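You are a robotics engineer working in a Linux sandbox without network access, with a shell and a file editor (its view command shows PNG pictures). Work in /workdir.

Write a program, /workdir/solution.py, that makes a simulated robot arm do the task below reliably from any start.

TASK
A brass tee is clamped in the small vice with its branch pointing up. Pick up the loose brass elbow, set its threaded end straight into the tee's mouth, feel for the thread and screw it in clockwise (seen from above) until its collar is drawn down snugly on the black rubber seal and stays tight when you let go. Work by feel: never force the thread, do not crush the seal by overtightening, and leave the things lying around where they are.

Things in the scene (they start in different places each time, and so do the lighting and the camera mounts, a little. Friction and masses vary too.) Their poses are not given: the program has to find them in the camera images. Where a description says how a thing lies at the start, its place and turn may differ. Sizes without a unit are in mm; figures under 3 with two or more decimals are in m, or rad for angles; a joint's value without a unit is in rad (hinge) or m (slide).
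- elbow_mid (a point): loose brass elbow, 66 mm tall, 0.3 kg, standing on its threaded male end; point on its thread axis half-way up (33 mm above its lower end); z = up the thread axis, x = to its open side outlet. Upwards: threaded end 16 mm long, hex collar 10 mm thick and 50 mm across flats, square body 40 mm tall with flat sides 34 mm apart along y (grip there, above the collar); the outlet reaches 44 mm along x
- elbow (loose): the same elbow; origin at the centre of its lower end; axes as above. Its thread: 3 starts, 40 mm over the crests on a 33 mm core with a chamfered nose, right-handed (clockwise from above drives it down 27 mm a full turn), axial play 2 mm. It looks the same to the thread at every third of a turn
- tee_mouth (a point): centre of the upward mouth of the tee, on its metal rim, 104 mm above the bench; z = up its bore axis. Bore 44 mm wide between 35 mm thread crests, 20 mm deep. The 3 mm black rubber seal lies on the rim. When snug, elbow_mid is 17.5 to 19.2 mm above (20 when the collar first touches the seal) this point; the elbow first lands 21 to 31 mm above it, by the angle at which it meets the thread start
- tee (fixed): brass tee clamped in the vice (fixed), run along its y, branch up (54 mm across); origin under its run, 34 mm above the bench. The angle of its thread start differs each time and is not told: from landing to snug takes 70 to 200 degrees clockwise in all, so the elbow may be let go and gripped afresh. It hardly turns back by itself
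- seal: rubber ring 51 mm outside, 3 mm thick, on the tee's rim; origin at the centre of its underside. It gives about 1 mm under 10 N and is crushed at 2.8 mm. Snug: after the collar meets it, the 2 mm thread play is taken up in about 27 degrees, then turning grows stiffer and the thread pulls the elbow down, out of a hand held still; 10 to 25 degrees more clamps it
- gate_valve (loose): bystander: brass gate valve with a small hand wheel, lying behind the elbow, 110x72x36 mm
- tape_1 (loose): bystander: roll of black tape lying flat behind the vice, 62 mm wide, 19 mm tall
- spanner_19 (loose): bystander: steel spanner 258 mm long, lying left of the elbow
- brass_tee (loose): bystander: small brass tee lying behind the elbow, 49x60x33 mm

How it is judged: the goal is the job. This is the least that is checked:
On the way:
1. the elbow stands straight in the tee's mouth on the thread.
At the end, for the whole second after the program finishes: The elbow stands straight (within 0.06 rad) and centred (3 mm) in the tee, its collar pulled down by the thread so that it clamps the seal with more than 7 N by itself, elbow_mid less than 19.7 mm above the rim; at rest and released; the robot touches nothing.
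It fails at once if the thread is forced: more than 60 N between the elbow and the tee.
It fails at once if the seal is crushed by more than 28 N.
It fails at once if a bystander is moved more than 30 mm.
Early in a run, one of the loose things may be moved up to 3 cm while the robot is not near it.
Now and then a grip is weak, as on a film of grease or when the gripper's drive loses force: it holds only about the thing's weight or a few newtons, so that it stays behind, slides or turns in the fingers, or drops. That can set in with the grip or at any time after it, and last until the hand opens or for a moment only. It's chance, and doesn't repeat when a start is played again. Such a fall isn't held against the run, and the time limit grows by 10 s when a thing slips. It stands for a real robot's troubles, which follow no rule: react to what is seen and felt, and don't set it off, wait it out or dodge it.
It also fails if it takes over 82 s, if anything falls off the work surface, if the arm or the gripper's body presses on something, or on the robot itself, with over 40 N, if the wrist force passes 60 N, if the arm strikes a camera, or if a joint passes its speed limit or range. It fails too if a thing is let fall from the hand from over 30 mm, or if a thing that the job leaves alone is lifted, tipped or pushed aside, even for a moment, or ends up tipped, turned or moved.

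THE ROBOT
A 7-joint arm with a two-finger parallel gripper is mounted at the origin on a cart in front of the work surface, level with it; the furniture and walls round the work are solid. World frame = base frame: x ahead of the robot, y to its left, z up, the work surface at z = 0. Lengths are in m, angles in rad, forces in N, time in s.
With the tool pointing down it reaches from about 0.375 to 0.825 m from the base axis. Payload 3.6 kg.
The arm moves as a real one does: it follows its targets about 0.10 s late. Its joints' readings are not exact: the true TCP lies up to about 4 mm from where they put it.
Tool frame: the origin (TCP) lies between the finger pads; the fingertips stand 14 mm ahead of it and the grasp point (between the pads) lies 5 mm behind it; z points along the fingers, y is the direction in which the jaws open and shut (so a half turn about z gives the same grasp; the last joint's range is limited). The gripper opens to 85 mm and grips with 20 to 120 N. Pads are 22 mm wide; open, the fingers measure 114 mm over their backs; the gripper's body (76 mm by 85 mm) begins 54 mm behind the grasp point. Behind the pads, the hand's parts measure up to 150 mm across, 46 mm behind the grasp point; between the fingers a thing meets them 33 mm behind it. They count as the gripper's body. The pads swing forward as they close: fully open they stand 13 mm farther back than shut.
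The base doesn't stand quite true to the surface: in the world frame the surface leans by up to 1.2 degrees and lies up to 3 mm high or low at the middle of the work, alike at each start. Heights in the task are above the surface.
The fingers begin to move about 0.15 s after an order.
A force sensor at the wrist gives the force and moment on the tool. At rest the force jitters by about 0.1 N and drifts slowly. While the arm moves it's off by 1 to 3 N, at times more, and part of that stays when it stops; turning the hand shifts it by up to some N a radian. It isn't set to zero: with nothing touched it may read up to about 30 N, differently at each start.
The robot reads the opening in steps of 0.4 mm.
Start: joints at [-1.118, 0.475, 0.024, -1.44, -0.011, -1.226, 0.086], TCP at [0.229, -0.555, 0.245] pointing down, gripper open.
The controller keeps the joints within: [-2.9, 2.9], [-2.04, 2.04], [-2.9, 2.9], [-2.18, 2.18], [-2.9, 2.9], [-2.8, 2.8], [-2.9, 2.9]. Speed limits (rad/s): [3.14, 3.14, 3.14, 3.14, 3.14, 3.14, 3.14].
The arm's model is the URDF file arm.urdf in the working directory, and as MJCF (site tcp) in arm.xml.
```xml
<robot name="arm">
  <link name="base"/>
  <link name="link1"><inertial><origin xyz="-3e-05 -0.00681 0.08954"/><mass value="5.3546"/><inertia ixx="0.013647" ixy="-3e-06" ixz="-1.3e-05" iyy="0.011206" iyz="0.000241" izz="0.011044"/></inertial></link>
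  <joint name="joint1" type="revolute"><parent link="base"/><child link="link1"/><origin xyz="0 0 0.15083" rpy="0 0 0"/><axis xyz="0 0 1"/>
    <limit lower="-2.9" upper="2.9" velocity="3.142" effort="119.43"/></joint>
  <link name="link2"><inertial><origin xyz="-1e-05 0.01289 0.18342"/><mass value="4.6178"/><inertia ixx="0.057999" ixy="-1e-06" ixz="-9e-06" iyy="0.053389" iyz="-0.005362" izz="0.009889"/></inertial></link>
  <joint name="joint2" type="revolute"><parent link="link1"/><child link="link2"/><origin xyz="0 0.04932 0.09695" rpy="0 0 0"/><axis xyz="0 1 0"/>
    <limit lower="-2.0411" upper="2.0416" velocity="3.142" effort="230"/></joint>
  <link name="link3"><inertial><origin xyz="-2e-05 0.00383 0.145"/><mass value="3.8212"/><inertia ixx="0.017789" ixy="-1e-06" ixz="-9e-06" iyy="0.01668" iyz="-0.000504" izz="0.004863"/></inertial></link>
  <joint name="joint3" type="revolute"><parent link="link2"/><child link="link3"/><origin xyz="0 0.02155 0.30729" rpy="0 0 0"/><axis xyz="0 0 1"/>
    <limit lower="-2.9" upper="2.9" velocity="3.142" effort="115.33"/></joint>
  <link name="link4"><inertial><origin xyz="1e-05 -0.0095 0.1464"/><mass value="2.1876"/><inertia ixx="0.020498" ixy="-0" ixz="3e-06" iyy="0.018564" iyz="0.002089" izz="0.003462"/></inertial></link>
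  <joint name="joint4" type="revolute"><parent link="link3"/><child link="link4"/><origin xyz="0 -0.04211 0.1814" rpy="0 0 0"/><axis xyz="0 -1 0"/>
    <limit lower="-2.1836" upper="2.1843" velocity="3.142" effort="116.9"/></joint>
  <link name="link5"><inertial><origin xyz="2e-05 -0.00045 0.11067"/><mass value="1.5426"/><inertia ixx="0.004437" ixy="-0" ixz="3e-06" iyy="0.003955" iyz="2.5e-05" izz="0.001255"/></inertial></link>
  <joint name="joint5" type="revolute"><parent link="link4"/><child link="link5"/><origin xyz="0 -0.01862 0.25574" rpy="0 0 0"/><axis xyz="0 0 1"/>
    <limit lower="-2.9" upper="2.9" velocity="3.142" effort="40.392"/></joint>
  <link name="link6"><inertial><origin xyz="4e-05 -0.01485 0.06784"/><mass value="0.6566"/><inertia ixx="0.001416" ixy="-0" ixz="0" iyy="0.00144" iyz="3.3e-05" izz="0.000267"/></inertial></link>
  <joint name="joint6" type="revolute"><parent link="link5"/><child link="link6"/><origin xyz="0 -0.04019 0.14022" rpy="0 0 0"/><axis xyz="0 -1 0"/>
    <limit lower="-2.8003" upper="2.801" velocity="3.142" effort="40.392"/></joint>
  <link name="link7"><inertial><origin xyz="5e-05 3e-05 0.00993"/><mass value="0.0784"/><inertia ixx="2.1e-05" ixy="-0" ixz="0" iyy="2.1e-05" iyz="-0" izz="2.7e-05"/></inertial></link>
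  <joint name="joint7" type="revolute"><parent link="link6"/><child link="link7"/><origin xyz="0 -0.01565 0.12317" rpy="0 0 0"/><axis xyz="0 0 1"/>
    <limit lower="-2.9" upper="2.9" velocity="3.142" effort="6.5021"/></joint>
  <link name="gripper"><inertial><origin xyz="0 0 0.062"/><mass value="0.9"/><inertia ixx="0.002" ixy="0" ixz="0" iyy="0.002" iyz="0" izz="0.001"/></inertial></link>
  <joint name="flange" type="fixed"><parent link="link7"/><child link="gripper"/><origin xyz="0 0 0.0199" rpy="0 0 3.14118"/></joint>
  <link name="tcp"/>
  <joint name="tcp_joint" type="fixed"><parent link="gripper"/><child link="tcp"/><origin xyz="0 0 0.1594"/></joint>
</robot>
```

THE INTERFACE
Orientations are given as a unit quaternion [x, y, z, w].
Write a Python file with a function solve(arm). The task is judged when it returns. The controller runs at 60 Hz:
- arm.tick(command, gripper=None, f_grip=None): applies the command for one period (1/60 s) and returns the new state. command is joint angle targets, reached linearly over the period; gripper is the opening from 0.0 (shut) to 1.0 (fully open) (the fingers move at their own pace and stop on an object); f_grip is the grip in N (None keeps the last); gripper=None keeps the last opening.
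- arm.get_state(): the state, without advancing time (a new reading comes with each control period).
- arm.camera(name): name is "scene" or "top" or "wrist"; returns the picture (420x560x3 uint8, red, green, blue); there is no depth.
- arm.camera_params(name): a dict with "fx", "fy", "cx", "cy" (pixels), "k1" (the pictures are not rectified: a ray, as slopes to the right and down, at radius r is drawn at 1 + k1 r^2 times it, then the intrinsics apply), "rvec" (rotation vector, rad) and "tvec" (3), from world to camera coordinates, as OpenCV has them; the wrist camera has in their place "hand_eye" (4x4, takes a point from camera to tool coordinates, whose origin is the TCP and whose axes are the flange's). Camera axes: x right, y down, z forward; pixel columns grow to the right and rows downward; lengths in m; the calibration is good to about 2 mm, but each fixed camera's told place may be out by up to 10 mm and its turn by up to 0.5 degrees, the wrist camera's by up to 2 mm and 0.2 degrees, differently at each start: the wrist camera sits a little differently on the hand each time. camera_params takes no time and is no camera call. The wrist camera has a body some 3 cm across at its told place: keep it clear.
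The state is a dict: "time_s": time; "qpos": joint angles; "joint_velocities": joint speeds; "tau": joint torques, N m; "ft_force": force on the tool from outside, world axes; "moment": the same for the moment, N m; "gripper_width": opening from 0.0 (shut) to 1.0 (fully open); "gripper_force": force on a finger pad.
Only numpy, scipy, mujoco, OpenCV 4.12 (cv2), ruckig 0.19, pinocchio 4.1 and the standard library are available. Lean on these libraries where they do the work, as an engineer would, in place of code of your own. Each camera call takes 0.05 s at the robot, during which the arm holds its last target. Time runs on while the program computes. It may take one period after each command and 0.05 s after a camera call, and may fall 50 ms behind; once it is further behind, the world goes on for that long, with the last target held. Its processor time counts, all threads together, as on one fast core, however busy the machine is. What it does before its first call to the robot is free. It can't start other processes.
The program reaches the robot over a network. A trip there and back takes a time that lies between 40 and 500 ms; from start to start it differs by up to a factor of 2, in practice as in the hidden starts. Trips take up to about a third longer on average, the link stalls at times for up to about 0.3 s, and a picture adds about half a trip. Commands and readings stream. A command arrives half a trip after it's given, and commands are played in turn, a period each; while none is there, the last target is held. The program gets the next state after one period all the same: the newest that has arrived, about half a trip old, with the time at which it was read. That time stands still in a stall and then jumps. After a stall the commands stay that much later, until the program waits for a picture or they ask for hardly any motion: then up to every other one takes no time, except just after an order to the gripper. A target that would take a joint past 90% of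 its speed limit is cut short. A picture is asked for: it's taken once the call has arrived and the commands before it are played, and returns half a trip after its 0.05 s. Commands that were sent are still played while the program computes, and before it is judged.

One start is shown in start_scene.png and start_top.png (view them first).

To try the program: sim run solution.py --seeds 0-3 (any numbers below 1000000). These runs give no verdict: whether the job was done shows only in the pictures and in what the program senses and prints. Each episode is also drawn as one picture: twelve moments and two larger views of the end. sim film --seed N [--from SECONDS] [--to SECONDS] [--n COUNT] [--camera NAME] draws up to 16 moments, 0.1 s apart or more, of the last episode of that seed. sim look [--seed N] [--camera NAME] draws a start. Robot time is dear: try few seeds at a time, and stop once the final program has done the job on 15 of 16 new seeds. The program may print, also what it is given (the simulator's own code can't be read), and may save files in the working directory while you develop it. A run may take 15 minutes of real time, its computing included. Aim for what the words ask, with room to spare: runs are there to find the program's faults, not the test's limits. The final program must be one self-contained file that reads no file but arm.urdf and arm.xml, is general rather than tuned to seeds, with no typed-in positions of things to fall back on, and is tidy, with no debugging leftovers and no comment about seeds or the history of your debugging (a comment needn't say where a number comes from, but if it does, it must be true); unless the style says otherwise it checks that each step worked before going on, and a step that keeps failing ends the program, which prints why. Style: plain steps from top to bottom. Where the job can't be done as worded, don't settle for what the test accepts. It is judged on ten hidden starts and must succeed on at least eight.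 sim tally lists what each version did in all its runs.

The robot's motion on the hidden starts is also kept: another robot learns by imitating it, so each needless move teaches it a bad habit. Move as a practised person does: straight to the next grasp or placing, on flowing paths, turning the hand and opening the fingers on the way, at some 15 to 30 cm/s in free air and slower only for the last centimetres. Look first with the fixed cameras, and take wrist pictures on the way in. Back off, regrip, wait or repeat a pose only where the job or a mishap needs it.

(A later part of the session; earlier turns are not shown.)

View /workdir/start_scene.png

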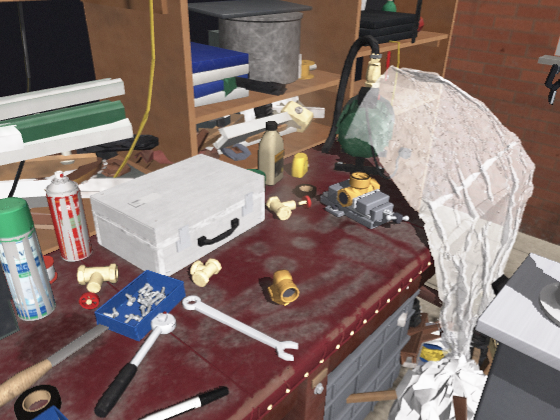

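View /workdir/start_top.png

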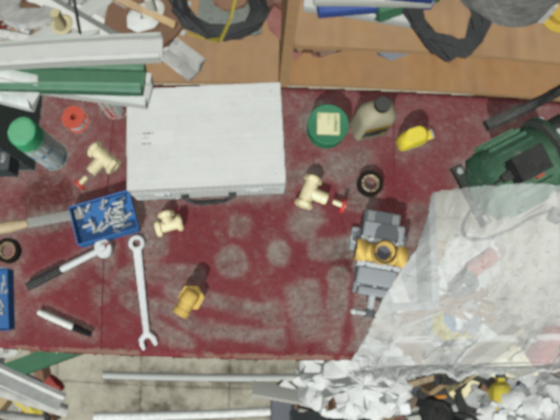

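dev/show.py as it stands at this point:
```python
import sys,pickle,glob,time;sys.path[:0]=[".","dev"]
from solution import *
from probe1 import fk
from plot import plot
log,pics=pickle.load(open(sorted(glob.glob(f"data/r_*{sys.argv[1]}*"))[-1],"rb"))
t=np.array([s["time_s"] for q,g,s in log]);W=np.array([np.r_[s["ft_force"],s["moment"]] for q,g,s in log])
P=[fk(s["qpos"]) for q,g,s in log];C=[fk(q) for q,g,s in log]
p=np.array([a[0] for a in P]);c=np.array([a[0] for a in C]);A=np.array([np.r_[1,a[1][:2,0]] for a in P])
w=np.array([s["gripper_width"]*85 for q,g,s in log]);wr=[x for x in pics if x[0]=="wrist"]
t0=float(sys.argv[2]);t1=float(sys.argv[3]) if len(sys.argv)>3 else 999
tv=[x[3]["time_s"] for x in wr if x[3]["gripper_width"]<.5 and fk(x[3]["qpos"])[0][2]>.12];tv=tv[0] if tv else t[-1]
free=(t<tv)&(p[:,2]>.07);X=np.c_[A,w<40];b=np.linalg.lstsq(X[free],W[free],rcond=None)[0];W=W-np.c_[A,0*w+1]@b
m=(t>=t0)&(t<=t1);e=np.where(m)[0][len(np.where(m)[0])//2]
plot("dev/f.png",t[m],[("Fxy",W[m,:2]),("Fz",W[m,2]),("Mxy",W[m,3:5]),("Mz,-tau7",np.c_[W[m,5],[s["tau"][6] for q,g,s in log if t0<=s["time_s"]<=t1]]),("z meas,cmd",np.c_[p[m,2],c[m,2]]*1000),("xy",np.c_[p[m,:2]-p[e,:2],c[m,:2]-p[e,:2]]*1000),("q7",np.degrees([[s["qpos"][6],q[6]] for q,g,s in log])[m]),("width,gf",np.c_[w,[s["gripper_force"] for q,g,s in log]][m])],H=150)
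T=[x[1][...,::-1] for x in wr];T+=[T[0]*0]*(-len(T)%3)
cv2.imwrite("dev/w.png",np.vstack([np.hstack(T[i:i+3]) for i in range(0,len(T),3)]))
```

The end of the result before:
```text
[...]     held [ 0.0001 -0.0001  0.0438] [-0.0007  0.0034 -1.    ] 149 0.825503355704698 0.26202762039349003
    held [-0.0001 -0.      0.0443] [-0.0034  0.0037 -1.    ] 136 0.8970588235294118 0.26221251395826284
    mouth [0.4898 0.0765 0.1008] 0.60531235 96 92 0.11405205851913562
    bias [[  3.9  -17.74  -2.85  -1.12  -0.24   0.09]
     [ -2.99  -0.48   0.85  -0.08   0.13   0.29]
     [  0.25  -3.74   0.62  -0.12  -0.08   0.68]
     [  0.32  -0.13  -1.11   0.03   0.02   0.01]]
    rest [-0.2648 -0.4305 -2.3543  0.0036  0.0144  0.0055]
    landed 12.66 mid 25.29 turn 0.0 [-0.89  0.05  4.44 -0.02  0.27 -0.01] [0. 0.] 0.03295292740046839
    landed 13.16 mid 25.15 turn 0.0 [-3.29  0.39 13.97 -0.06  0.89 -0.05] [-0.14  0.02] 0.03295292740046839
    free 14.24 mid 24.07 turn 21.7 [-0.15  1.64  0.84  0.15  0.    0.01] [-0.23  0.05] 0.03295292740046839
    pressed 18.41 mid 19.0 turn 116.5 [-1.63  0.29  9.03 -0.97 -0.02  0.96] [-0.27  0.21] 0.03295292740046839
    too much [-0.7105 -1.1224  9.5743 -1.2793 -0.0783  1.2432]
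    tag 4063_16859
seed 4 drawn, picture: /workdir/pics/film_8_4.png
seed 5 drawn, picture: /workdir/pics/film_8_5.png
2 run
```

```bash
cd /workdir; python dev/show.py 7213 10; cp dev/f.png dev/f0.png; cp dev/w.png dev/w0.png; python dev/show.py 4063 11; python -c "
import cv2,numpy as np;cv2.imwrite('dev/w.png',np.vstack([cv2.imread('dev/w0.png'),cv2.imread('dev/w.png')]))"
```

View /workdir/dev/f0.png

View /workdir/dev/f.png

View /workdir/dev/w.png

View /workdir/pics/film_8_4.png

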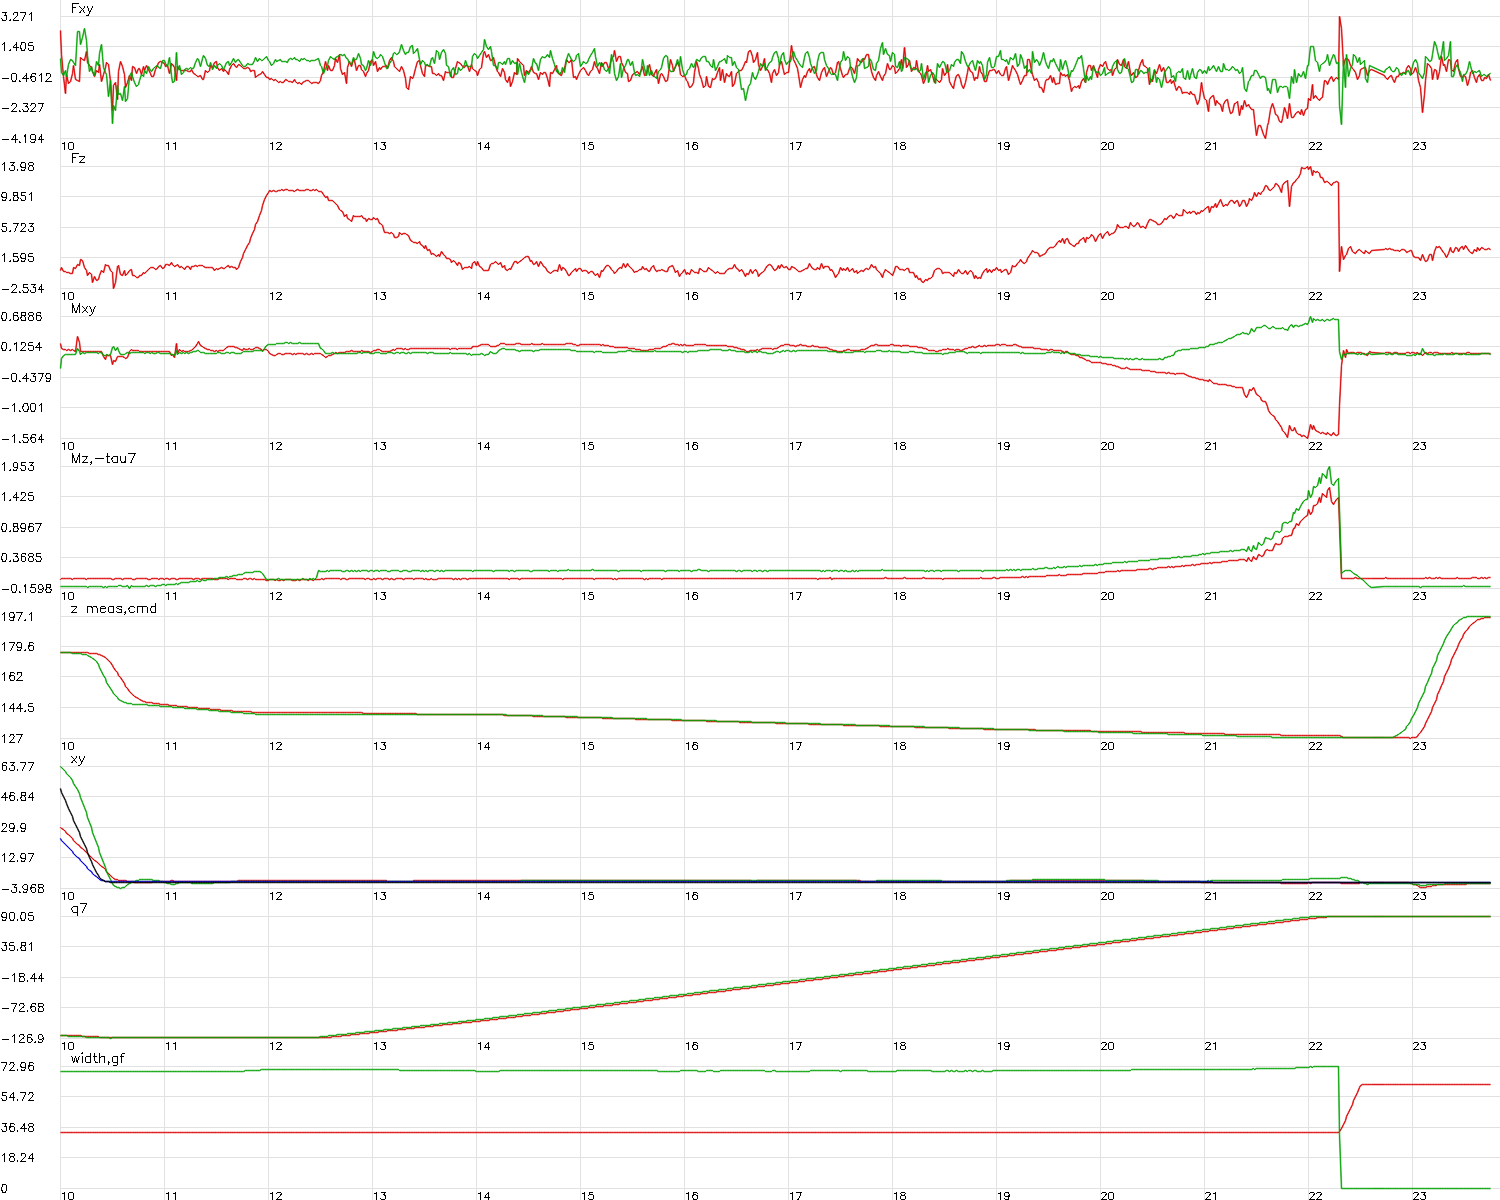

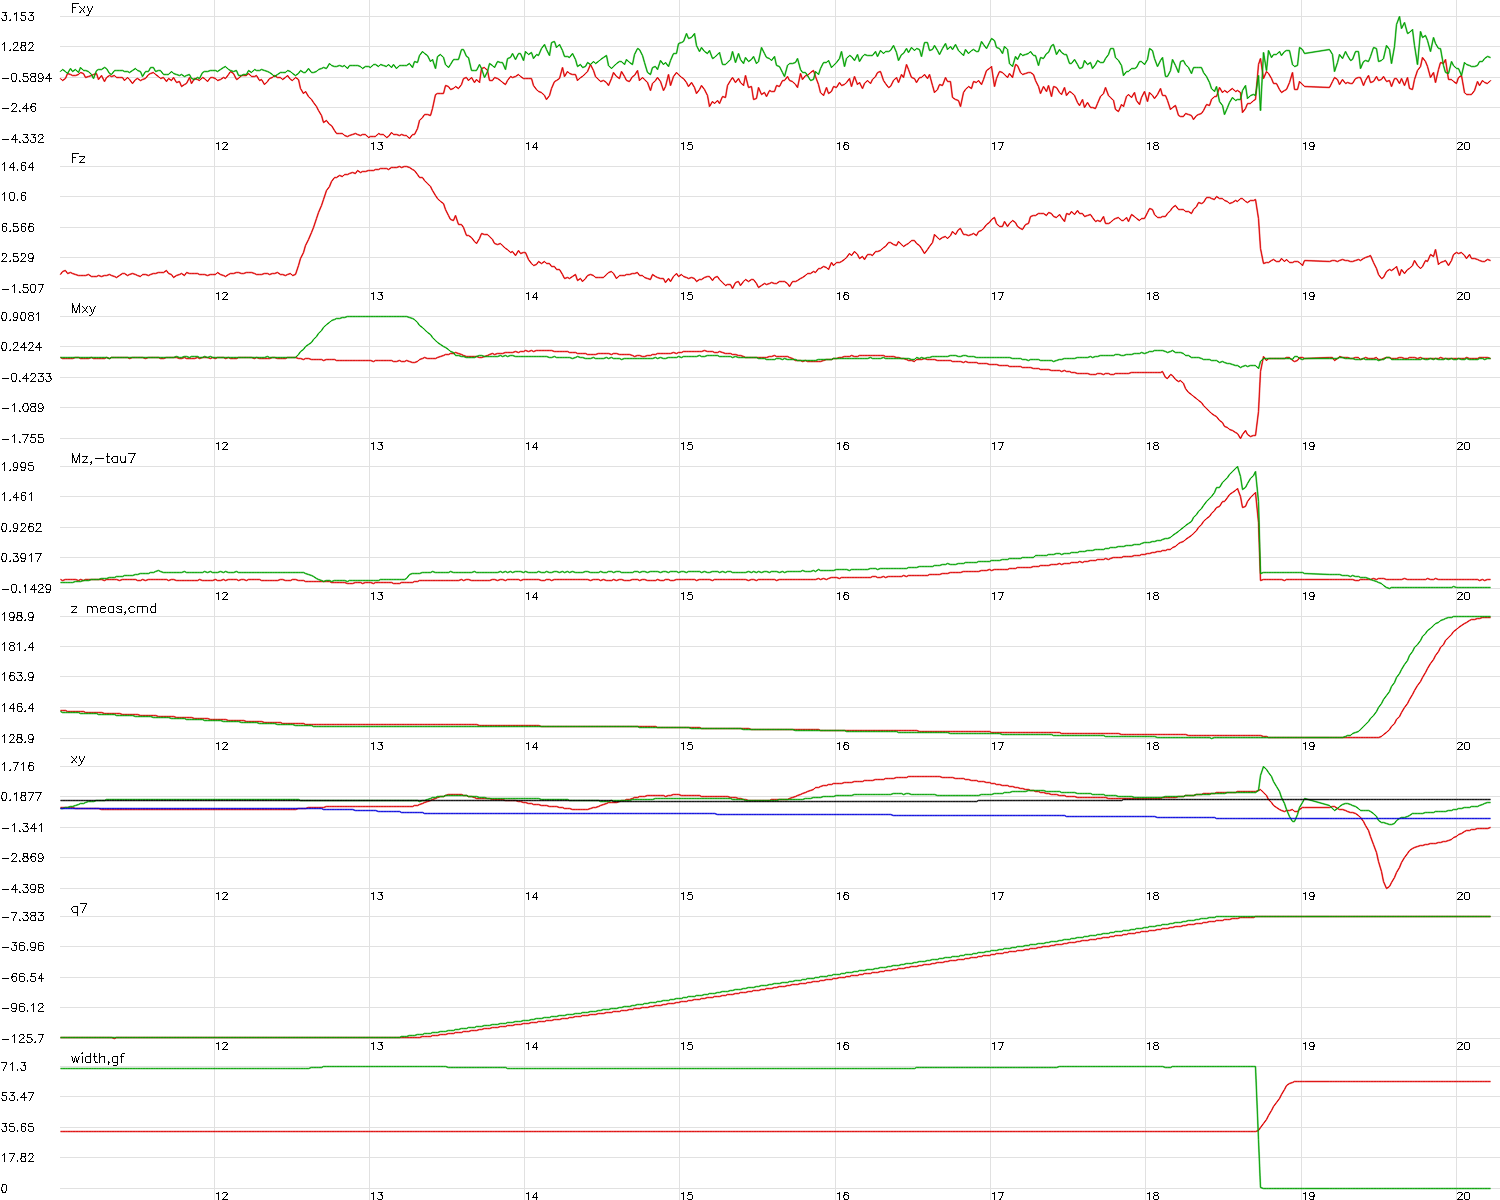

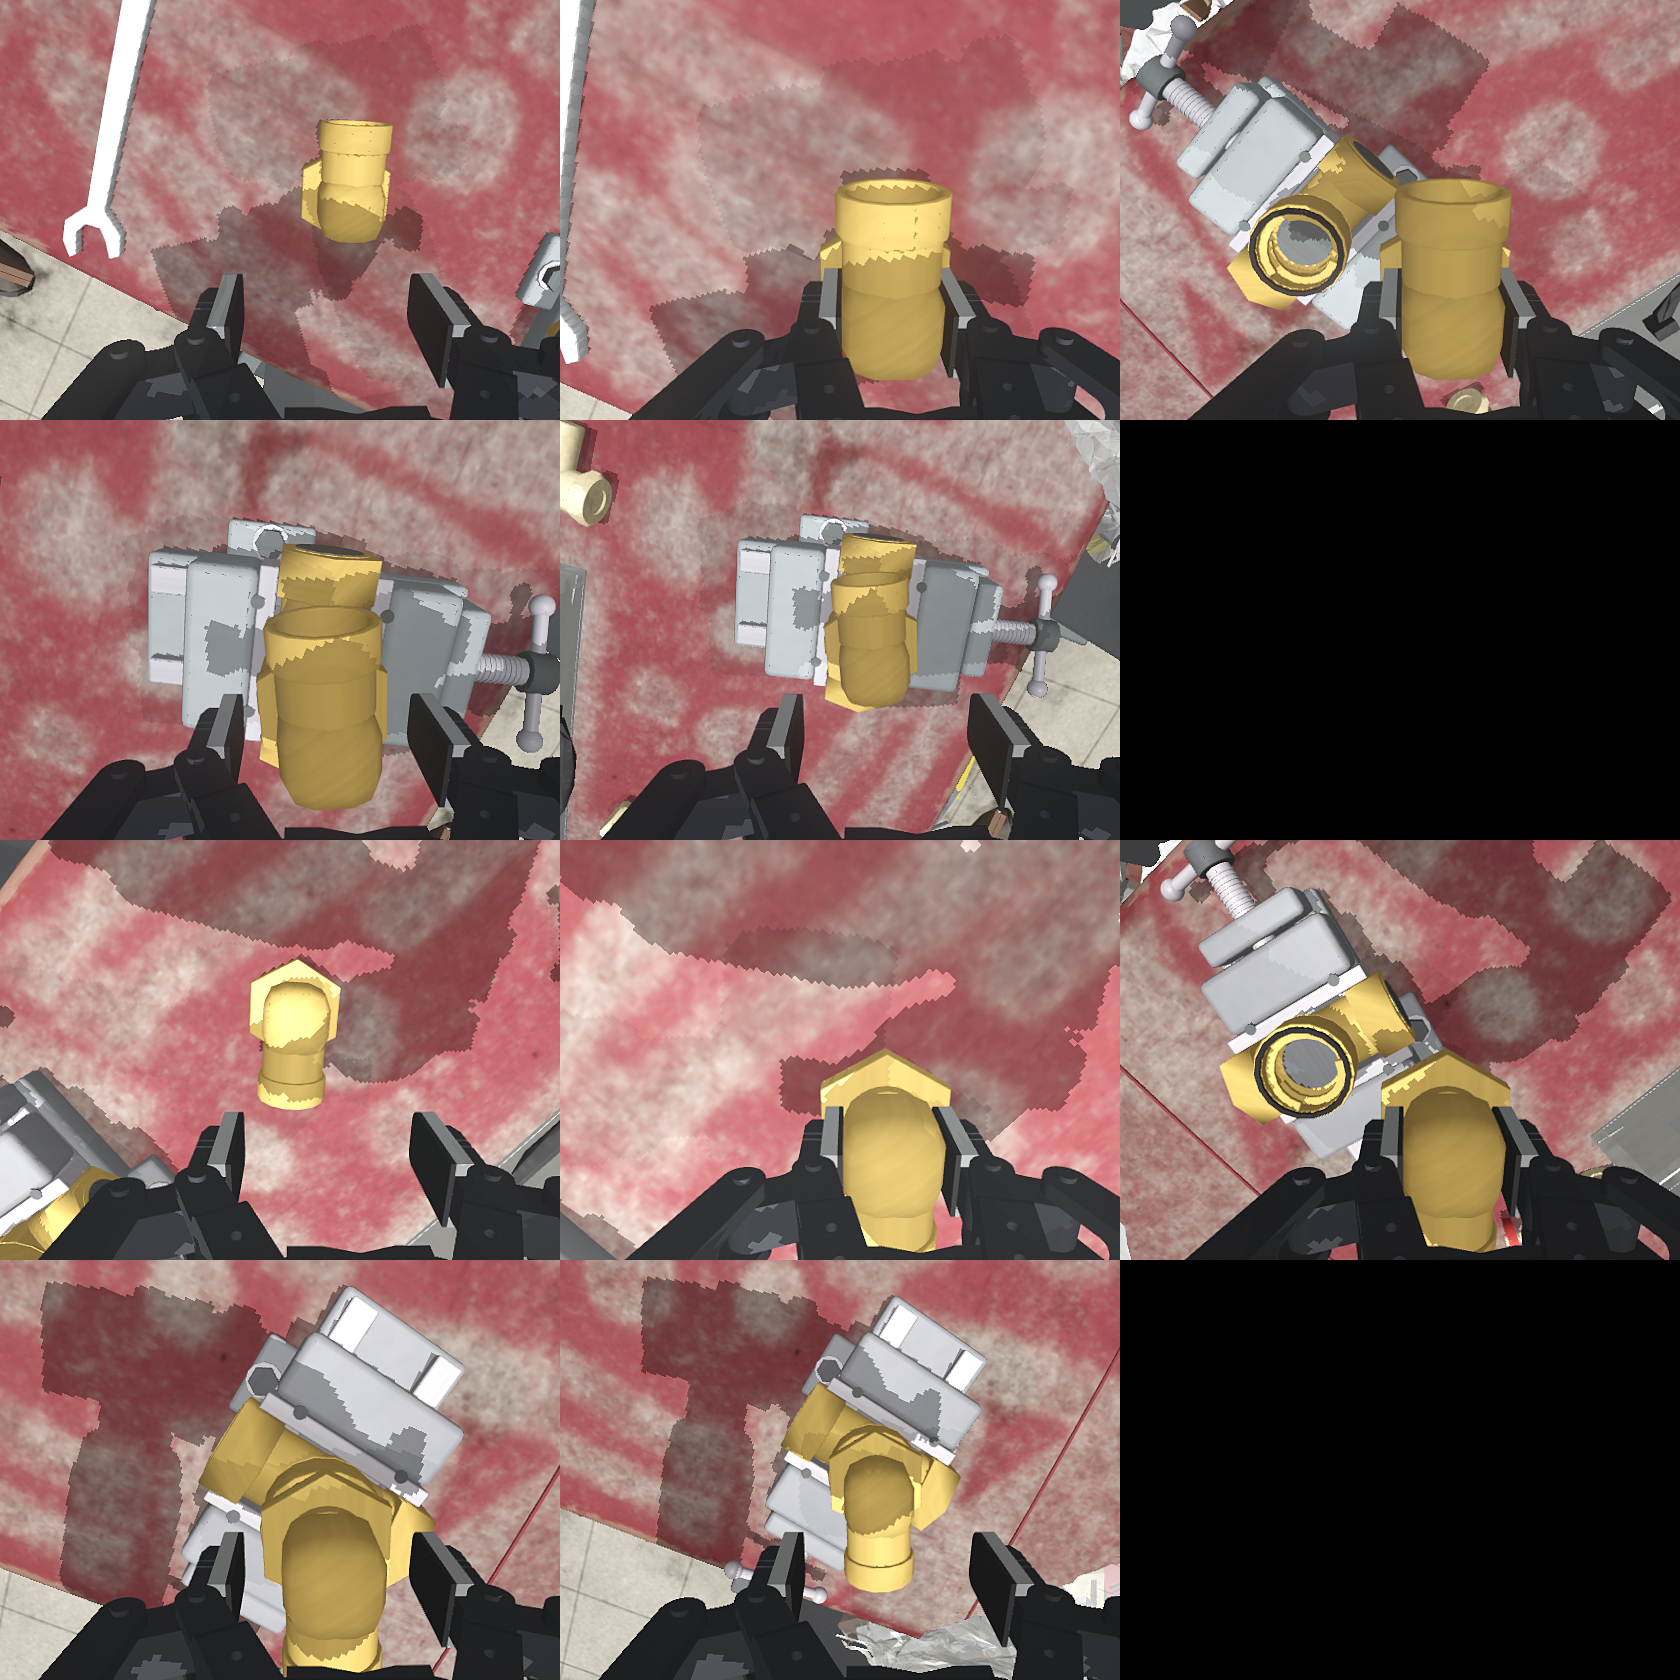

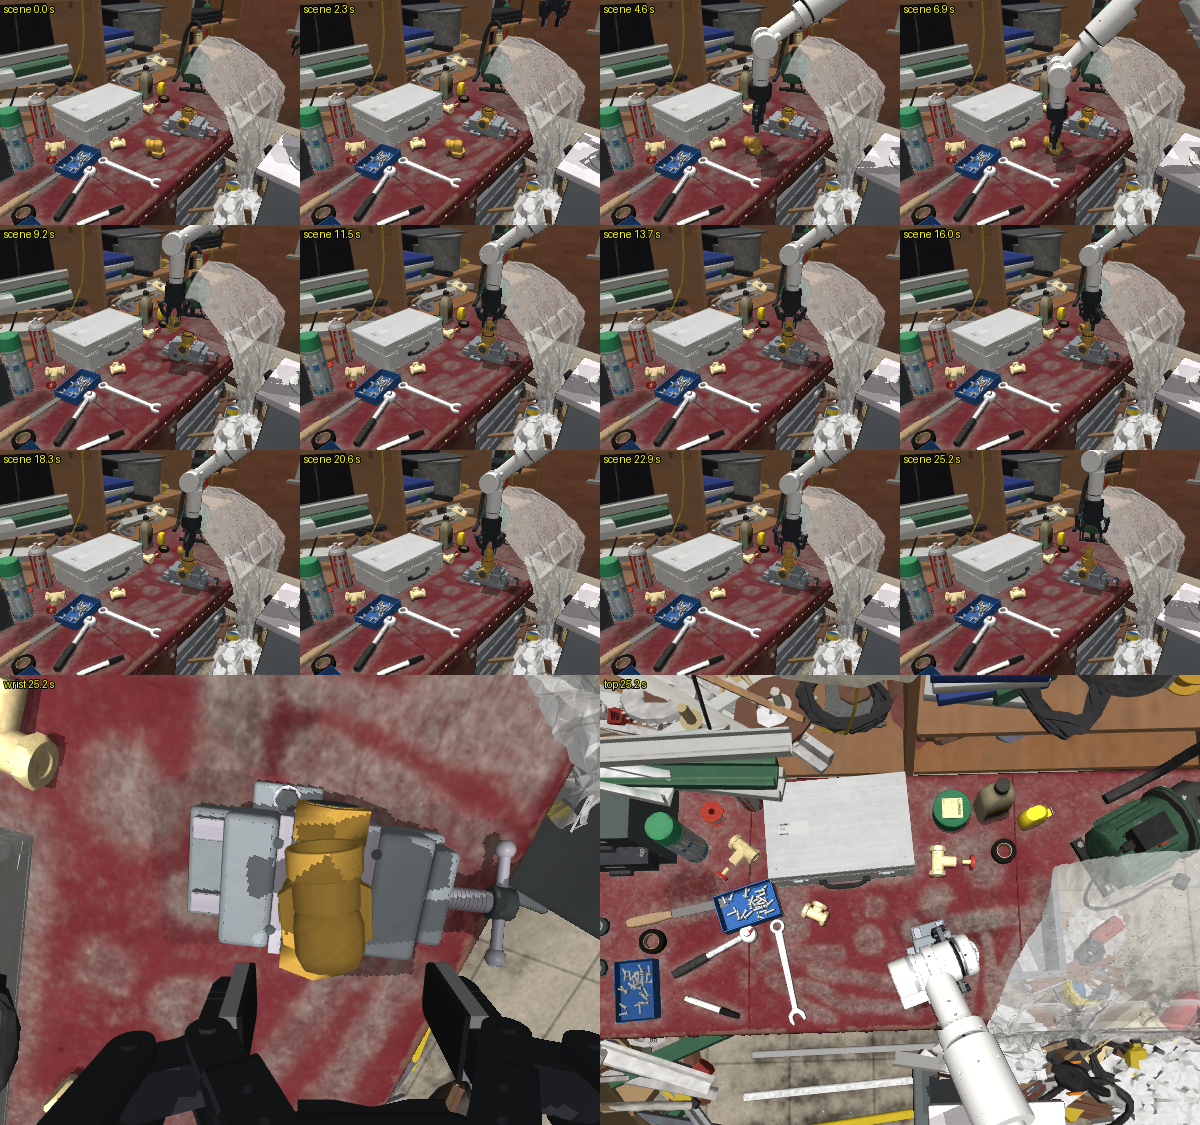

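```bash
cd /workdir; cat > dev/tab.py <<'E'
import sys;sys.path[:0]=[".","dev"]
exec(open("dev/show.py").read().split("m=(t>=t0)")[0])
np.set_printoptions(precision=2,suppress=True,linewidth=170,floatmode="fixed")
idx=np.where((t>=t0)&(t<=t1))[0];st=int(sys.argv[4]) if len(sys.argv)>4 else 8
print("t q7 z zcmd helixres | dx dy | tiltx tilty(mrad) | F | M")
for i in idx[::st]:
    a=np.degrees(log[i][2]["qpos"][6]);a0=np.degrees(log[idx[0]][2]["qpos"][6])
    print("%.2f %6.1f %.2f %.2f %.2f"%(t[i],a,p[i,2]*1e3,c[i,2]*1e3,(p[i,2]-p[idx[0],2])*1e3+(a-a0)*.075),(p[i,:2]-p[idx[0],:2])*1e3,-P[i][1][:2,2]*1e3,W[max(0,i-2):i+3].mean(0),round(w[i],1))
E
python dev/tab.py 7213 11.6 23 9; python dev/tab.py 4063 12.4 19.2 8
```

```text
t q7 z zcmd helixres | dx dy | tiltx tilty(mrad) | F | M
11.60 -126.9 142.82 142.17 0.00 [0.00 0.00] [-0.03 -0.39] [-0.12  0.25  0.26  0.10  0.00 -0.00] 33.3
11.75 -126.9 142.11 141.42 -0.71 [0.22 0.41] [-0.97 -0.75] [ 0.15  0.34  1.53  0.07  0.02 -0.00] 33.3
11.90 -126.9 141.83 140.67 -0.99 [0.22 0.42] [-0.88 -0.32] [-0.29  0.60  6.63  0.10  0.05 -0.01] 33.3
12.05 -126.7 141.61 140.67 -1.20 [0.27 0.47] [-1.23  0.09] [-0.64  0.44 10.57 -0.03  0.16 -0.02] 33.3
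12.20 -126.7 141.60 140.67 -1.21 [0.28 0.47] [-1.31  0.08] [-0.72  0.57 10.72 -0.01  0.19 -0.02] 33.3
12.35 -126.7 141.60 140.67 -1.21 [0.28 0.46] [-1.31  0.08] [-0.76  0.61 10.73 -0.01  0.19 -0.02] 33.3
12.50 -126.6 141.60 140.67 -1.20 [0.29 0.47] [-1.35  0.08] [-0.57  0.29 10.48 -0.02  0.12 -0.01] 33.3
12.65 -124.4 141.57 140.67 -1.06 [0.43 0.50] [-1.77 -0.09] [ 0.44  0.74  8.81 -0.00 -0.00  0.00] 33.3
12.80 -121.4 141.50 140.67 -0.91 [0.39 0.51] [-1.65 -0.08] [ 0.39  0.52  6.89  0.04 -0.00 -0.00] 33.3
12.95 -118.4 141.32 140.67 -0.87 [0.37 0.50] [-1.36  0.02] [-0.07  0.21  6.77  0.03  0.01 -0.00] 33.3
13.10 -115.4 141.13 140.67 -0.83 [0.24 0.45] [-1.13  0.09] [ 0.14  0.60  5.64  0.04 -0.00 -0.00] 33.3
13.25 -112.4 140.96 140.67 -0.78 [0.11 0.43] [-0.78  0.17] [ 0.05  1.11  4.57  0.08  0.01 -0.00] 33.3
13.40 -109.4 140.81 140.67 -0.70 [0.20 0.47] [-1.12  0.03] [-0.20  1.24  3.68  0.09  0.01  0.00] 33.3
13.55 -106.4 140.68 140.67 -0.61 [0.34 0.52] [-1.62 -0.18] [ 0.12  0.43  2.56  0.09  0.01 -0.00] 33.3
13.70 -103.4 140.55 140.67 -0.52 [0.46 0.57] [-2.03 -0.35] [-0.32  0.73  1.82  0.09  0.00  0.00] 33.3
13.85 -100.5 140.41 140.67 -0.43 [0.55 0.60] [-2.38 -0.49] [ 0.32  0.04  0.50  0.08 -0.00 -0.00] 33.3
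14.00  -97.6 140.33 140.67 -0.29 [0.71 0.64] [-2.87 -0.71] [-0.09  0.83  0.77  0.13 -0.02  0.00] 33.3
14.15  -94.5 140.31 140.47 -0.09 [0.71 0.64] [-2.82 -0.69] [0.60 0.84 0.60 0.13 0.00 0.00] 33.3
14.30  -91.2 140.17 140.21 0.03 [0.62 0.68] [-2.41 -0.57] [-0.62  0.49  0.08  0.16  0.07  0.00] 33.3
14.45  -87.7 139.87 139.96 -0.02 [0.41 0.73] [-1.95 -0.42] [ 0.12 -0.28  1.41  0.16  0.05  0.00] 33.3
14.60  -84.3 139.53 139.70 -0.09 [0.31 0.79] [-1.72 -0.36] [-0.33  0.42  0.78  0.16  0.06  0.00] 33.3
14.75  -80.9 139.26 139.44 -0.11 [0.23 0.77] [-1.47 -0.28] [-0.08  0.41 -0.28  0.16  0.07  0.00] 33.3
14.90  -77.4 139.00 139.18 -0.11 [0.22 0.81] [-1.44 -0.29] [ 0.33  0.71 -0.54  0.17  0.06  0.00] 33.3
15.05  -74.0 138.76 138.92 -0.10 [0.26 0.89] [-1.57 -0.34] [-0.12  0.46 -0.30  0.17  0.03  0.00] 33.3
15.20  -70.5 138.51 138.67 -0.09 [0.35 0.93] [-1.87 -0.47] [ 0.16  0.23 -0.39  0.15  0.03  0.00] 33.3
15.35  -67.1 138.25 138.41 -0.09 [0.43 0.95] [-2.11 -0.55] [ 0.82 -0.12 -0.20  0.11  0.02 -0.00] 33.3
15.50  -63.7 137.97 138.15 -0.11 [0.35 0.92] [-1.86 -0.48] [-0.43  0.16  0.00  0.09  0.04  0.00] 33.3
15.65  -60.2 137.71 137.89 -0.12 [0.26 0.84] [-1.54 -0.36] [-0.14 -0.10 -0.02  0.05  0.03 -0.00] 33.3
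15.80  -56.8 137.45 137.64 -0.11 [0.28 0.82] [-1.56 -0.40] [-0.48  0.48 -0.19  0.12  0.03  0.00] 33.3
15.95  -53.4 137.21 137.38 -0.10 [0.39 0.91] [-1.93 -0.57] [-0.01  0.35 -0.57  0.16  0.03  0.00] 33.3
16.10  -49.9 136.96 137.12 -0.09 [0.51 0.97] [-2.33 -0.74] [-0.30  0.38 -0.34  0.16  0.03  0.01] 33.3
16.25  -46.5 136.68 136.86 -0.11 [0.44 1.00] [-2.20 -0.71] [-0.73  0.40 -0.14  0.14  0.06  0.00] 33.3
16.40  -43.0 136.41 136.60 -0.12 [0.38 0.99] [-2.01 -0.65] [-0.37  0.62 -0.21  0.13  0.06  0.01] 33.3
16.55  -39.6 136.15 136.35 -0.12 [0.30 0.94] [-1.76 -0.54] [ 0.08 -0.92 -0.36  0.07  0.03  0.00] 33.3
16.70  -36.1 135.90 136.09 -0.12 [0.20 0.80] [-1.36 -0.40] [ 0.47 -0.22 -0.47  0.06  0.03  0.00] 33.3
16.85  -32.7 135.66 135.83 -0.10 [0.37 0.83] [-1.86 -0.61] [-0.34  0.76  0.26  0.09  0.01  0.01] 33.3
17.00  -29.3 135.40 135.57 -0.11 [0.36 0.88] [-1.88 -0.67] [0.35 0.53 0.20 0.16 0.04 0.01] 33.3
17.15  -25.9 135.13 135.32 -0.12 [0.32 0.92] [-1.81 -0.66] [-0.55  0.63 -0.07  0.14  0.05  0.00] 33.3
17.30  -22.4 134.87 135.06 -0.12 [0.29 0.92] [-1.76 -0.65] [-0.33  0.72  0.21  0.12  0.05 -0.00] 33.3
17.45  -19.0 134.61 134.80 -0.12 [0.26 0.89] [-1.66 -0.59] [ 0.10 -0.34 -0.56  0.05  0.02  0.00] 33.3
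17.60  -15.5 134.35 134.54 -0.11 [0.28 0.76] [-1.66 -0.61] [-0.06  0.07 -0.14  0.06  0.02  0.00] 33.3
17.75  -12.1 134.09 134.28 -0.12 [0.18 0.68] [-1.31 -0.51] [ 0.72  0.34 -0.06  0.09  0.03  0.01] 33.3
17.90   -8.7 133.84 134.03 -0.11 [0.18 0.76] [-1.37 -0.56] [-0.38  1.14 -0.50  0.14  0.04  0.01] 33.3
18.05   -5.2 133.59 133.77 -0.11 [0.17 0.81] [-1.39 -0.59] [0.09 0.32 0.09 0.14 0.03 0.01] 33.3
18.20   -1.8 133.33 133.51 -0.11 [0.17 0.81] [-1.43 -0.61] [ 0.22  0.08 -0.65  0.13  0.02  0.01] 33.3
18.35    1.7 133.07 133.25 -0.11 [0.16 0.79] [-1.41 -0.59] [-0.17 -0.34 -1.26  0.07 -0.01  0.01] 33.3
18.50    5.2 132.81 132.99 -0.11 [0.18 0.69] [-1.42 -0.61] [-0.16  0.21 -0.43  0.07 -0.01  0.00] 33.3
18.65    8.6 132.54 132.74 -0.12 [0.04 0.61] [-0.99 -0.46] [-0.67  0.72 -0.43  0.06  0.03  0.01] 33.3
18.80   12.0 132.30 132.48 -0.11 [-0.04  0.60] [-0.77 -0.42] [-0.34  0.30 -0.99  0.12  0.01  0.01] 33.3
18.95   15.4 132.05 132.22 -0.10 [0.02 0.64] [-1.02 -0.54] [-0.11  0.31 -0.23  0.15  0.02  0.01] 33.3
19.10   18.8 131.83 131.96 -0.06 [0.17 0.72] [-1.54 -0.74] [-0.22  0.57 -0.29  0.15  0.01  0.02] 33.3
19.25   22.3 131.70 131.71 0.06 [0.46 1.05] [-2.65 -1.14] [-0.62  0.44  1.01  0.12  0.00  0.03] 33.3
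19.40   25.7 131.57 131.45 0.20 [0.60 1.40] [-3.35 -1.39] [-0.83  0.45  2.06  0.08 -0.01  0.04] 33.3
19.55   29.2 131.44 131.19 0.32 [0.60 1.53] [-3.48 -1.43] [-0.69  0.43  3.13  0.06  0.02  0.06] 33.3
19.70   32.6 131.29 130.93 0.43 [0.59 1.52] [-3.48 -1.25] [-0.78 -0.01  3.68  0.01  0.00  0.07] 33.3
19.85   36.0 131.11 130.67 0.50 [0.59 1.42] [-3.49 -0.94] [-0.40 -0.19  4.09 -0.11 -0.04  0.09] 33.3
20.00   39.5 130.92 130.42 0.57 [0.60 1.30] [-3.49 -0.74] [ 0.07 -0.16  4.51 -0.18 -0.07  0.11] 33.3
20.15   42.9 130.73 130.16 0.64 [0.46 1.19] [-3.01 -0.38] [ 0.14  0.18  5.39 -0.24 -0.09  0.13] 33.3
20.30   46.3 130.56 129.90 0.72 [0.32 1.00] [-2.44 -0.02] [-0.15 -0.41  5.92 -0.29 -0.10  0.15] 33.3
20.45   49.7 130.37 129.64 0.79 [0.17 0.81] [-1.86  0.33] [-0.19 -0.25  6.19 -0.32 -0.11  0.17] 33.3
20.60   53.2 130.18 129.39 0.86 [-0.04  0.69] [-1.14  0.71] [-0.11 -0.49  6.48 -0.36 -0.09  0.20] 33.3
20.75   56.6 129.96 129.13 0.90 [-0.21  0.63] [-0.69  0.87] [-1.20 -0.24  7.33 -0.38  0.05  0.21] 33.3
20.90   60.0 129.73 128.87 0.93 [-0.32  0.67] [-0.55  0.92] [-1.70 -0.29  7.66 -0.45  0.09  0.24] 33.3
21.05   63.5 129.50 128.61 0.95 [-0.43  0.71] [-0.40  1.05] [-1.91  0.03  8.27 -0.52  0.15  0.27] 33.3
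21.20   66.9 129.29 128.35 1.00 [-0.55  0.76] [-0.38  2.00] [-2.14  0.04  8.72 -0.59  0.24  0.30] 33.3
21.35   70.3 129.11 128.10 1.08 [-0.66  0.83] [-0.63  4.38] [-2.26 -0.28  9.04 -0.66  0.36  0.33] 33.3
21.50   73.8 128.91 127.84 1.14 [-0.81  0.89] [-0.55  5.27] [-3.27 -0.26 10.10 -0.73  0.44  0.38] 33.3
21.65   77.1 128.79 127.58 1.27 [-0.88  1.09] [-0.74  5.81] [-2.60 -0.90 11.01 -1.14  0.47  0.53] 33.3
21.80   80.5 128.66 127.32 1.40 [-0.93  1.39] [-1.08  6.49] [-2.62 -1.10 11.07 -1.46  0.47  0.74] 33.3
21.95   83.8 128.52 127.06 1.50 [-0.93  1.72] [-1.42  6.52] [-2.58 -0.26 13.59 -1.53  0.53  1.05] 33.3
22.10   86.9 128.43 127.06 1.64 [-0.87  1.93] [-1.78  6.59] [-1.76  0.30 12.83 -1.45  0.61  1.35] 33.3
22.25   89.1 128.39 127.06 1.77 [-0.81  1.99] [-1.96  6.76] [-0.58  0.65 11.68 -1.50  0.63  1.34] 33.3
22.40   90.1 127.23 127.06 0.68 [-1.31  1.97] [-0.29  1.78] [ 0.31  0.36  2.52  0.02 -0.00  0.01] 47.5
22.55   90.1 127.07 127.06 0.52 [-0.59 -0.93] [-0.08  1.29] [-0.03 -0.03  2.29 -0.01 -0.01  0.01] 62.0
22.81   90.0 127.03 127.56 0.47 [-0.66 -0.79] [0.14 0.70] [-0.50  0.00  2.64  0.00 -0.01  0.01] 62.0
22.96   90.0 127.01 134.86 0.45 [-0.83 -0.70] [0.65 0.46] [-0.04 -0.19  2.46  0.01 -0.04  0.01] 62.0
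t q7 z zcmd helixres | dx dy | tiltx tilty(mrad) | F | M
12.41 -125.7 137.62 136.88 0.00 [0.00 0.00] [-0.00  0.00] [-0.62 -0.41  0.36 -0.01  0.01 -0.00] 33.0
12.54 -125.7 136.98 136.21 -0.65 [ 0.01 -0.00] [-0.00  0.02] [-1.01 -0.36  1.52 -0.01  0.08 -0.01] 33.0
12.68 -125.6 136.81 135.63 -0.81 [ 0.09 -0.03] [-0.25  0.11] [-2.71 -0.15  8.47 -0.05  0.53 -0.03] 33.0
12.81 -125.6 136.71 135.63 -0.90 [ 0.13 -0.03] [-0.45  0.15] [-4.04  0.08 13.29 -0.06  0.86 -0.05] 33.0
12.94 -125.6 136.70 135.63 -0.91 [ 0.13 -0.03] [-0.51  0.17] [-4.12  0.05 13.85 -0.07  0.90 -0.05] 33.0
13.07 -125.6 136.70 135.63 -0.92 [ 0.12 -0.03] [-0.55  0.20] [-4.16  0.11 14.24 -0.07  0.90 -0.05] 33.0
13.21 -125.6 136.69 135.63 -0.93 [ 0.12 -0.03] [-0.58  0.22] [-4.15  0.06 14.53 -0.07  0.90 -0.05] 33.0
13.34 -124.7 136.69 135.63 -0.86 [ 0.29 -0.04] [-1.14  0.21] [-3.18  0.71 12.99 -0.03  0.66 -0.02] 33.0
13.47 -122.3 136.63 135.63 -0.74 [0.65 0.19] [-2.33 -0.13] [-1.41  0.44  9.38  0.04  0.25 -0.01] 33.0
13.61 -119.6 136.50 135.63 -0.67 [0.69 0.22] [-2.72 -0.25] [-0.89  0.78  6.24  0.05  0.02 -0.00] 33.0
13.74 -117.0 136.29 135.63 -0.68 [0.52 0.11] [-2.23 -0.12] [-0.40 -0.10  5.43  0.03  0.03 -0.01] 33.0
13.88 -114.3 136.12 135.63 -0.65 [0.45 0.09] [-1.85 -0.08] [-0.84  0.33  3.82  0.10  0.03  0.00] 33.0
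14.01 -111.6 135.91 135.63 -0.66 [0.31 0.07] [-1.53 -0.03] [-0.65  0.81  2.69  0.14  0.02 -0.00] 33.0
14.14 -109.0 135.73 135.63 -0.64 [0.17 0.04] [-1.18  0.03] [-1.65  1.16  1.70  0.16  0.01 -0.00] 33.0
14.28 -106.3 135.57 135.63 -0.60 [ 0.04 -0.00] [-0.84  0.12] [-0.33  0.79 -0.04  0.13 -0.01  0.00] 33.0
14.41 -103.7 135.48 135.63 -0.49 [-0.01 -0.04] [-0.73  0.16] [-0.22  0.18 -0.08  0.07 -0.01  0.00] 33.0
14.54 -101.0 135.47 135.54 -0.30 [ 0.30 -0.06] [-1.69 -0.10] [-0.77  0.30  0.38  0.08 -0.01  0.00] 33.0
14.68  -98.3 135.48 135.31 -0.10 [ 0.48 -0.02] [-2.27 -0.25] [-0.65  0.40  0.28  0.05 -0.02 -0.00] 33.0
14.81  -95.3 135.41 135.08 0.06 [0.69 0.04] [-2.88 -0.41] [-0.98 -0.09 -0.08  0.05 -0.01 -0.00] 33.0
14.94  -92.2 134.98 134.86 -0.14 [0.69 0.06] [-3.00 -0.49] [-0.74  0.50 -0.24  0.10 -0.00 -0.00] 33.0
15.07  -89.2 134.73 134.63 -0.16 [0.68 0.08] [-2.99 -0.51] [-1.17  1.81 -0.28  0.13  0.02 -0.00] 33.0
15.21  -86.1 134.48 134.40 -0.17 [0.64 0.07] [-2.90 -0.50] [-2.10  0.77 -0.11  0.13  0.04 -0.00] 33.0
15.34  -83.1 134.25 134.17 -0.18 [0.58 0.04] [-2.72 -0.45] [-0.83  0.59 -1.03  0.07  0.01  0.00] 33.0
15.47  -80.0 134.02 133.94 -0.18 [ 0.41 -0.03] [-2.18 -0.29] [-1.50  0.43 -0.73  0.00 -0.00 -0.00] 33.0
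15.61  -76.9 133.81 133.71 -0.15 [ 0.46 -0.01] [-2.33 -0.35] [-1.34  0.36 -0.84  0.03 -0.03  0.00] 33.0
15.74  -73.9 133.61 133.48 -0.13 [0.61 0.01] [-2.83 -0.45] [-0.86  0.24 -0.67 -0.04 -0.05  0.01] 33.0
15.88  -70.9 133.50 133.25 -0.01 [1.06 0.12] [-4.22 -0.80] [-0.73 -0.46  0.74 -0.08 -0.05  0.01] 33.0
16.01  -67.8 133.40 133.02 0.12 [1.27 0.21] [-4.89 -1.01] [-1.19  0.38  1.81 -0.01 -0.02  0.04] 33.0
16.14  -64.7 133.29 132.79 0.24 [1.37 0.25] [-5.20 -1.11] [-1.00  0.57  2.82  0.03 -0.01  0.04] 33.0
16.27  -61.7 133.19 132.56 0.36 [1.48 0.28] [-5.51 -1.20] [-0.54  0.85  3.35  0.05 -0.01  0.05] 33.0
16.41  -58.6 133.08 132.33 0.48 [1.58 0.30] [-5.80 -1.26] [-0.69  0.87  4.27 -0.00 -0.01  0.06] 33.0
16.54  -55.6 132.91 132.11 0.54 [1.63 0.28] [-5.96 -1.17] [-0.66  1.09  4.03 -0.04 -0.01  0.08] 33.0
16.68  -52.5 132.73 131.88 0.59 [1.61 0.24] [-5.89 -1.04] [-1.14  1.16  5.25 -0.06  0.03  0.10] 33.0
16.81  -49.5 132.57 131.65 0.65 [1.52 0.22] [-5.56 -0.88] [-1.86  1.03  5.86 -0.10  0.04  0.14] 33.0
16.94  -46.5 132.40 131.42 0.72 [1.38 0.25] [-5.12 -0.62] [-0.76  1.22  6.19 -0.13  0.01  0.16] 33.0
17.07  -43.4 132.25 131.19 0.80 [1.20 0.34] [-4.61 -0.35] [-0.47  1.13  6.81 -0.17  0.00  0.19] 33.0
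17.21  -40.4 132.10 130.96 0.87 [1.01 0.44] [-4.04 -0.06] [-0.27  0.74  6.64 -0.21 -0.04  0.21] 33.0
17.34  -37.3 131.92 130.73 0.93 [0.82 0.45] [-3.44  0.24] [-1.32  0.61  8.36 -0.25 -0.05  0.25] 33.0
17.48  -34.3 131.74 130.50 0.97 [0.66 0.39] [-2.92  0.50] [-1.54  0.76  7.99 -0.30 -0.03  0.29] 33.0
17.61  -31.2 131.53 130.27 0.99 [0.58 0.32] [-2.76  0.68] [-2.27  0.17  8.21 -0.35  0.01  0.32] 33.0
17.74  -28.2 131.33 130.04 1.01 [0.56 0.24] [-2.71  0.93] [-1.65  0.62  7.29 -0.36  0.04  0.37] 33.0
17.88  -25.1 131.12 129.81 1.03 [0.54 0.16] [-2.70  1.24] [-2.01 -0.19  7.65 -0.34  0.06  0.41] 33.0
18.01  -22.1 130.92 129.58 1.06 [0.54 0.12] [-2.78  2.55] [-1.73  0.65  8.37 -0.32  0.12  0.46] 33.0
18.14  -19.1 130.73 129.35 1.10 [0.57 0.16] [-3.01  4.55] [-2.11 -0.04  8.44 -0.39  0.14  0.53] 33.0
18.27  -16.1 130.61 129.13 1.21 [0.67 0.21] [-3.34  5.00] [-2.97  0.04  8.69 -0.73  0.04  0.74] 33.0
18.41  -13.2 130.55 128.90 1.36 [0.78 0.29] [-3.76  5.88] [-2.20 -0.91 10.26 -1.16 -0.05  1.12] 33.0
18.54  -10.4 130.50 128.90 1.52 [0.84 0.35] [-4.16  6.87] [-1.42 -2.28  9.87 -1.56 -0.14  1.49] 33.0
18.68   -8.4 130.48 128.90 1.64 [0.88 0.37] [-4.34  7.18] [-2.20 -1.61 10.05 -1.68 -0.18  1.42] 33.0
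18.81   -7.4 129.34 128.90 0.59 [0.33 1.17] [-3.21  1.34] [-0.66  0.61  2.05 -0.02 -0.02  0.01] 45.0
18.94   -7.4 129.02 128.90 0.26 [-0.04 -1.09] [-0.93  1.45] [-1.06  0.48  2.02 -0.04 -0.01  0.00] 61.7
```

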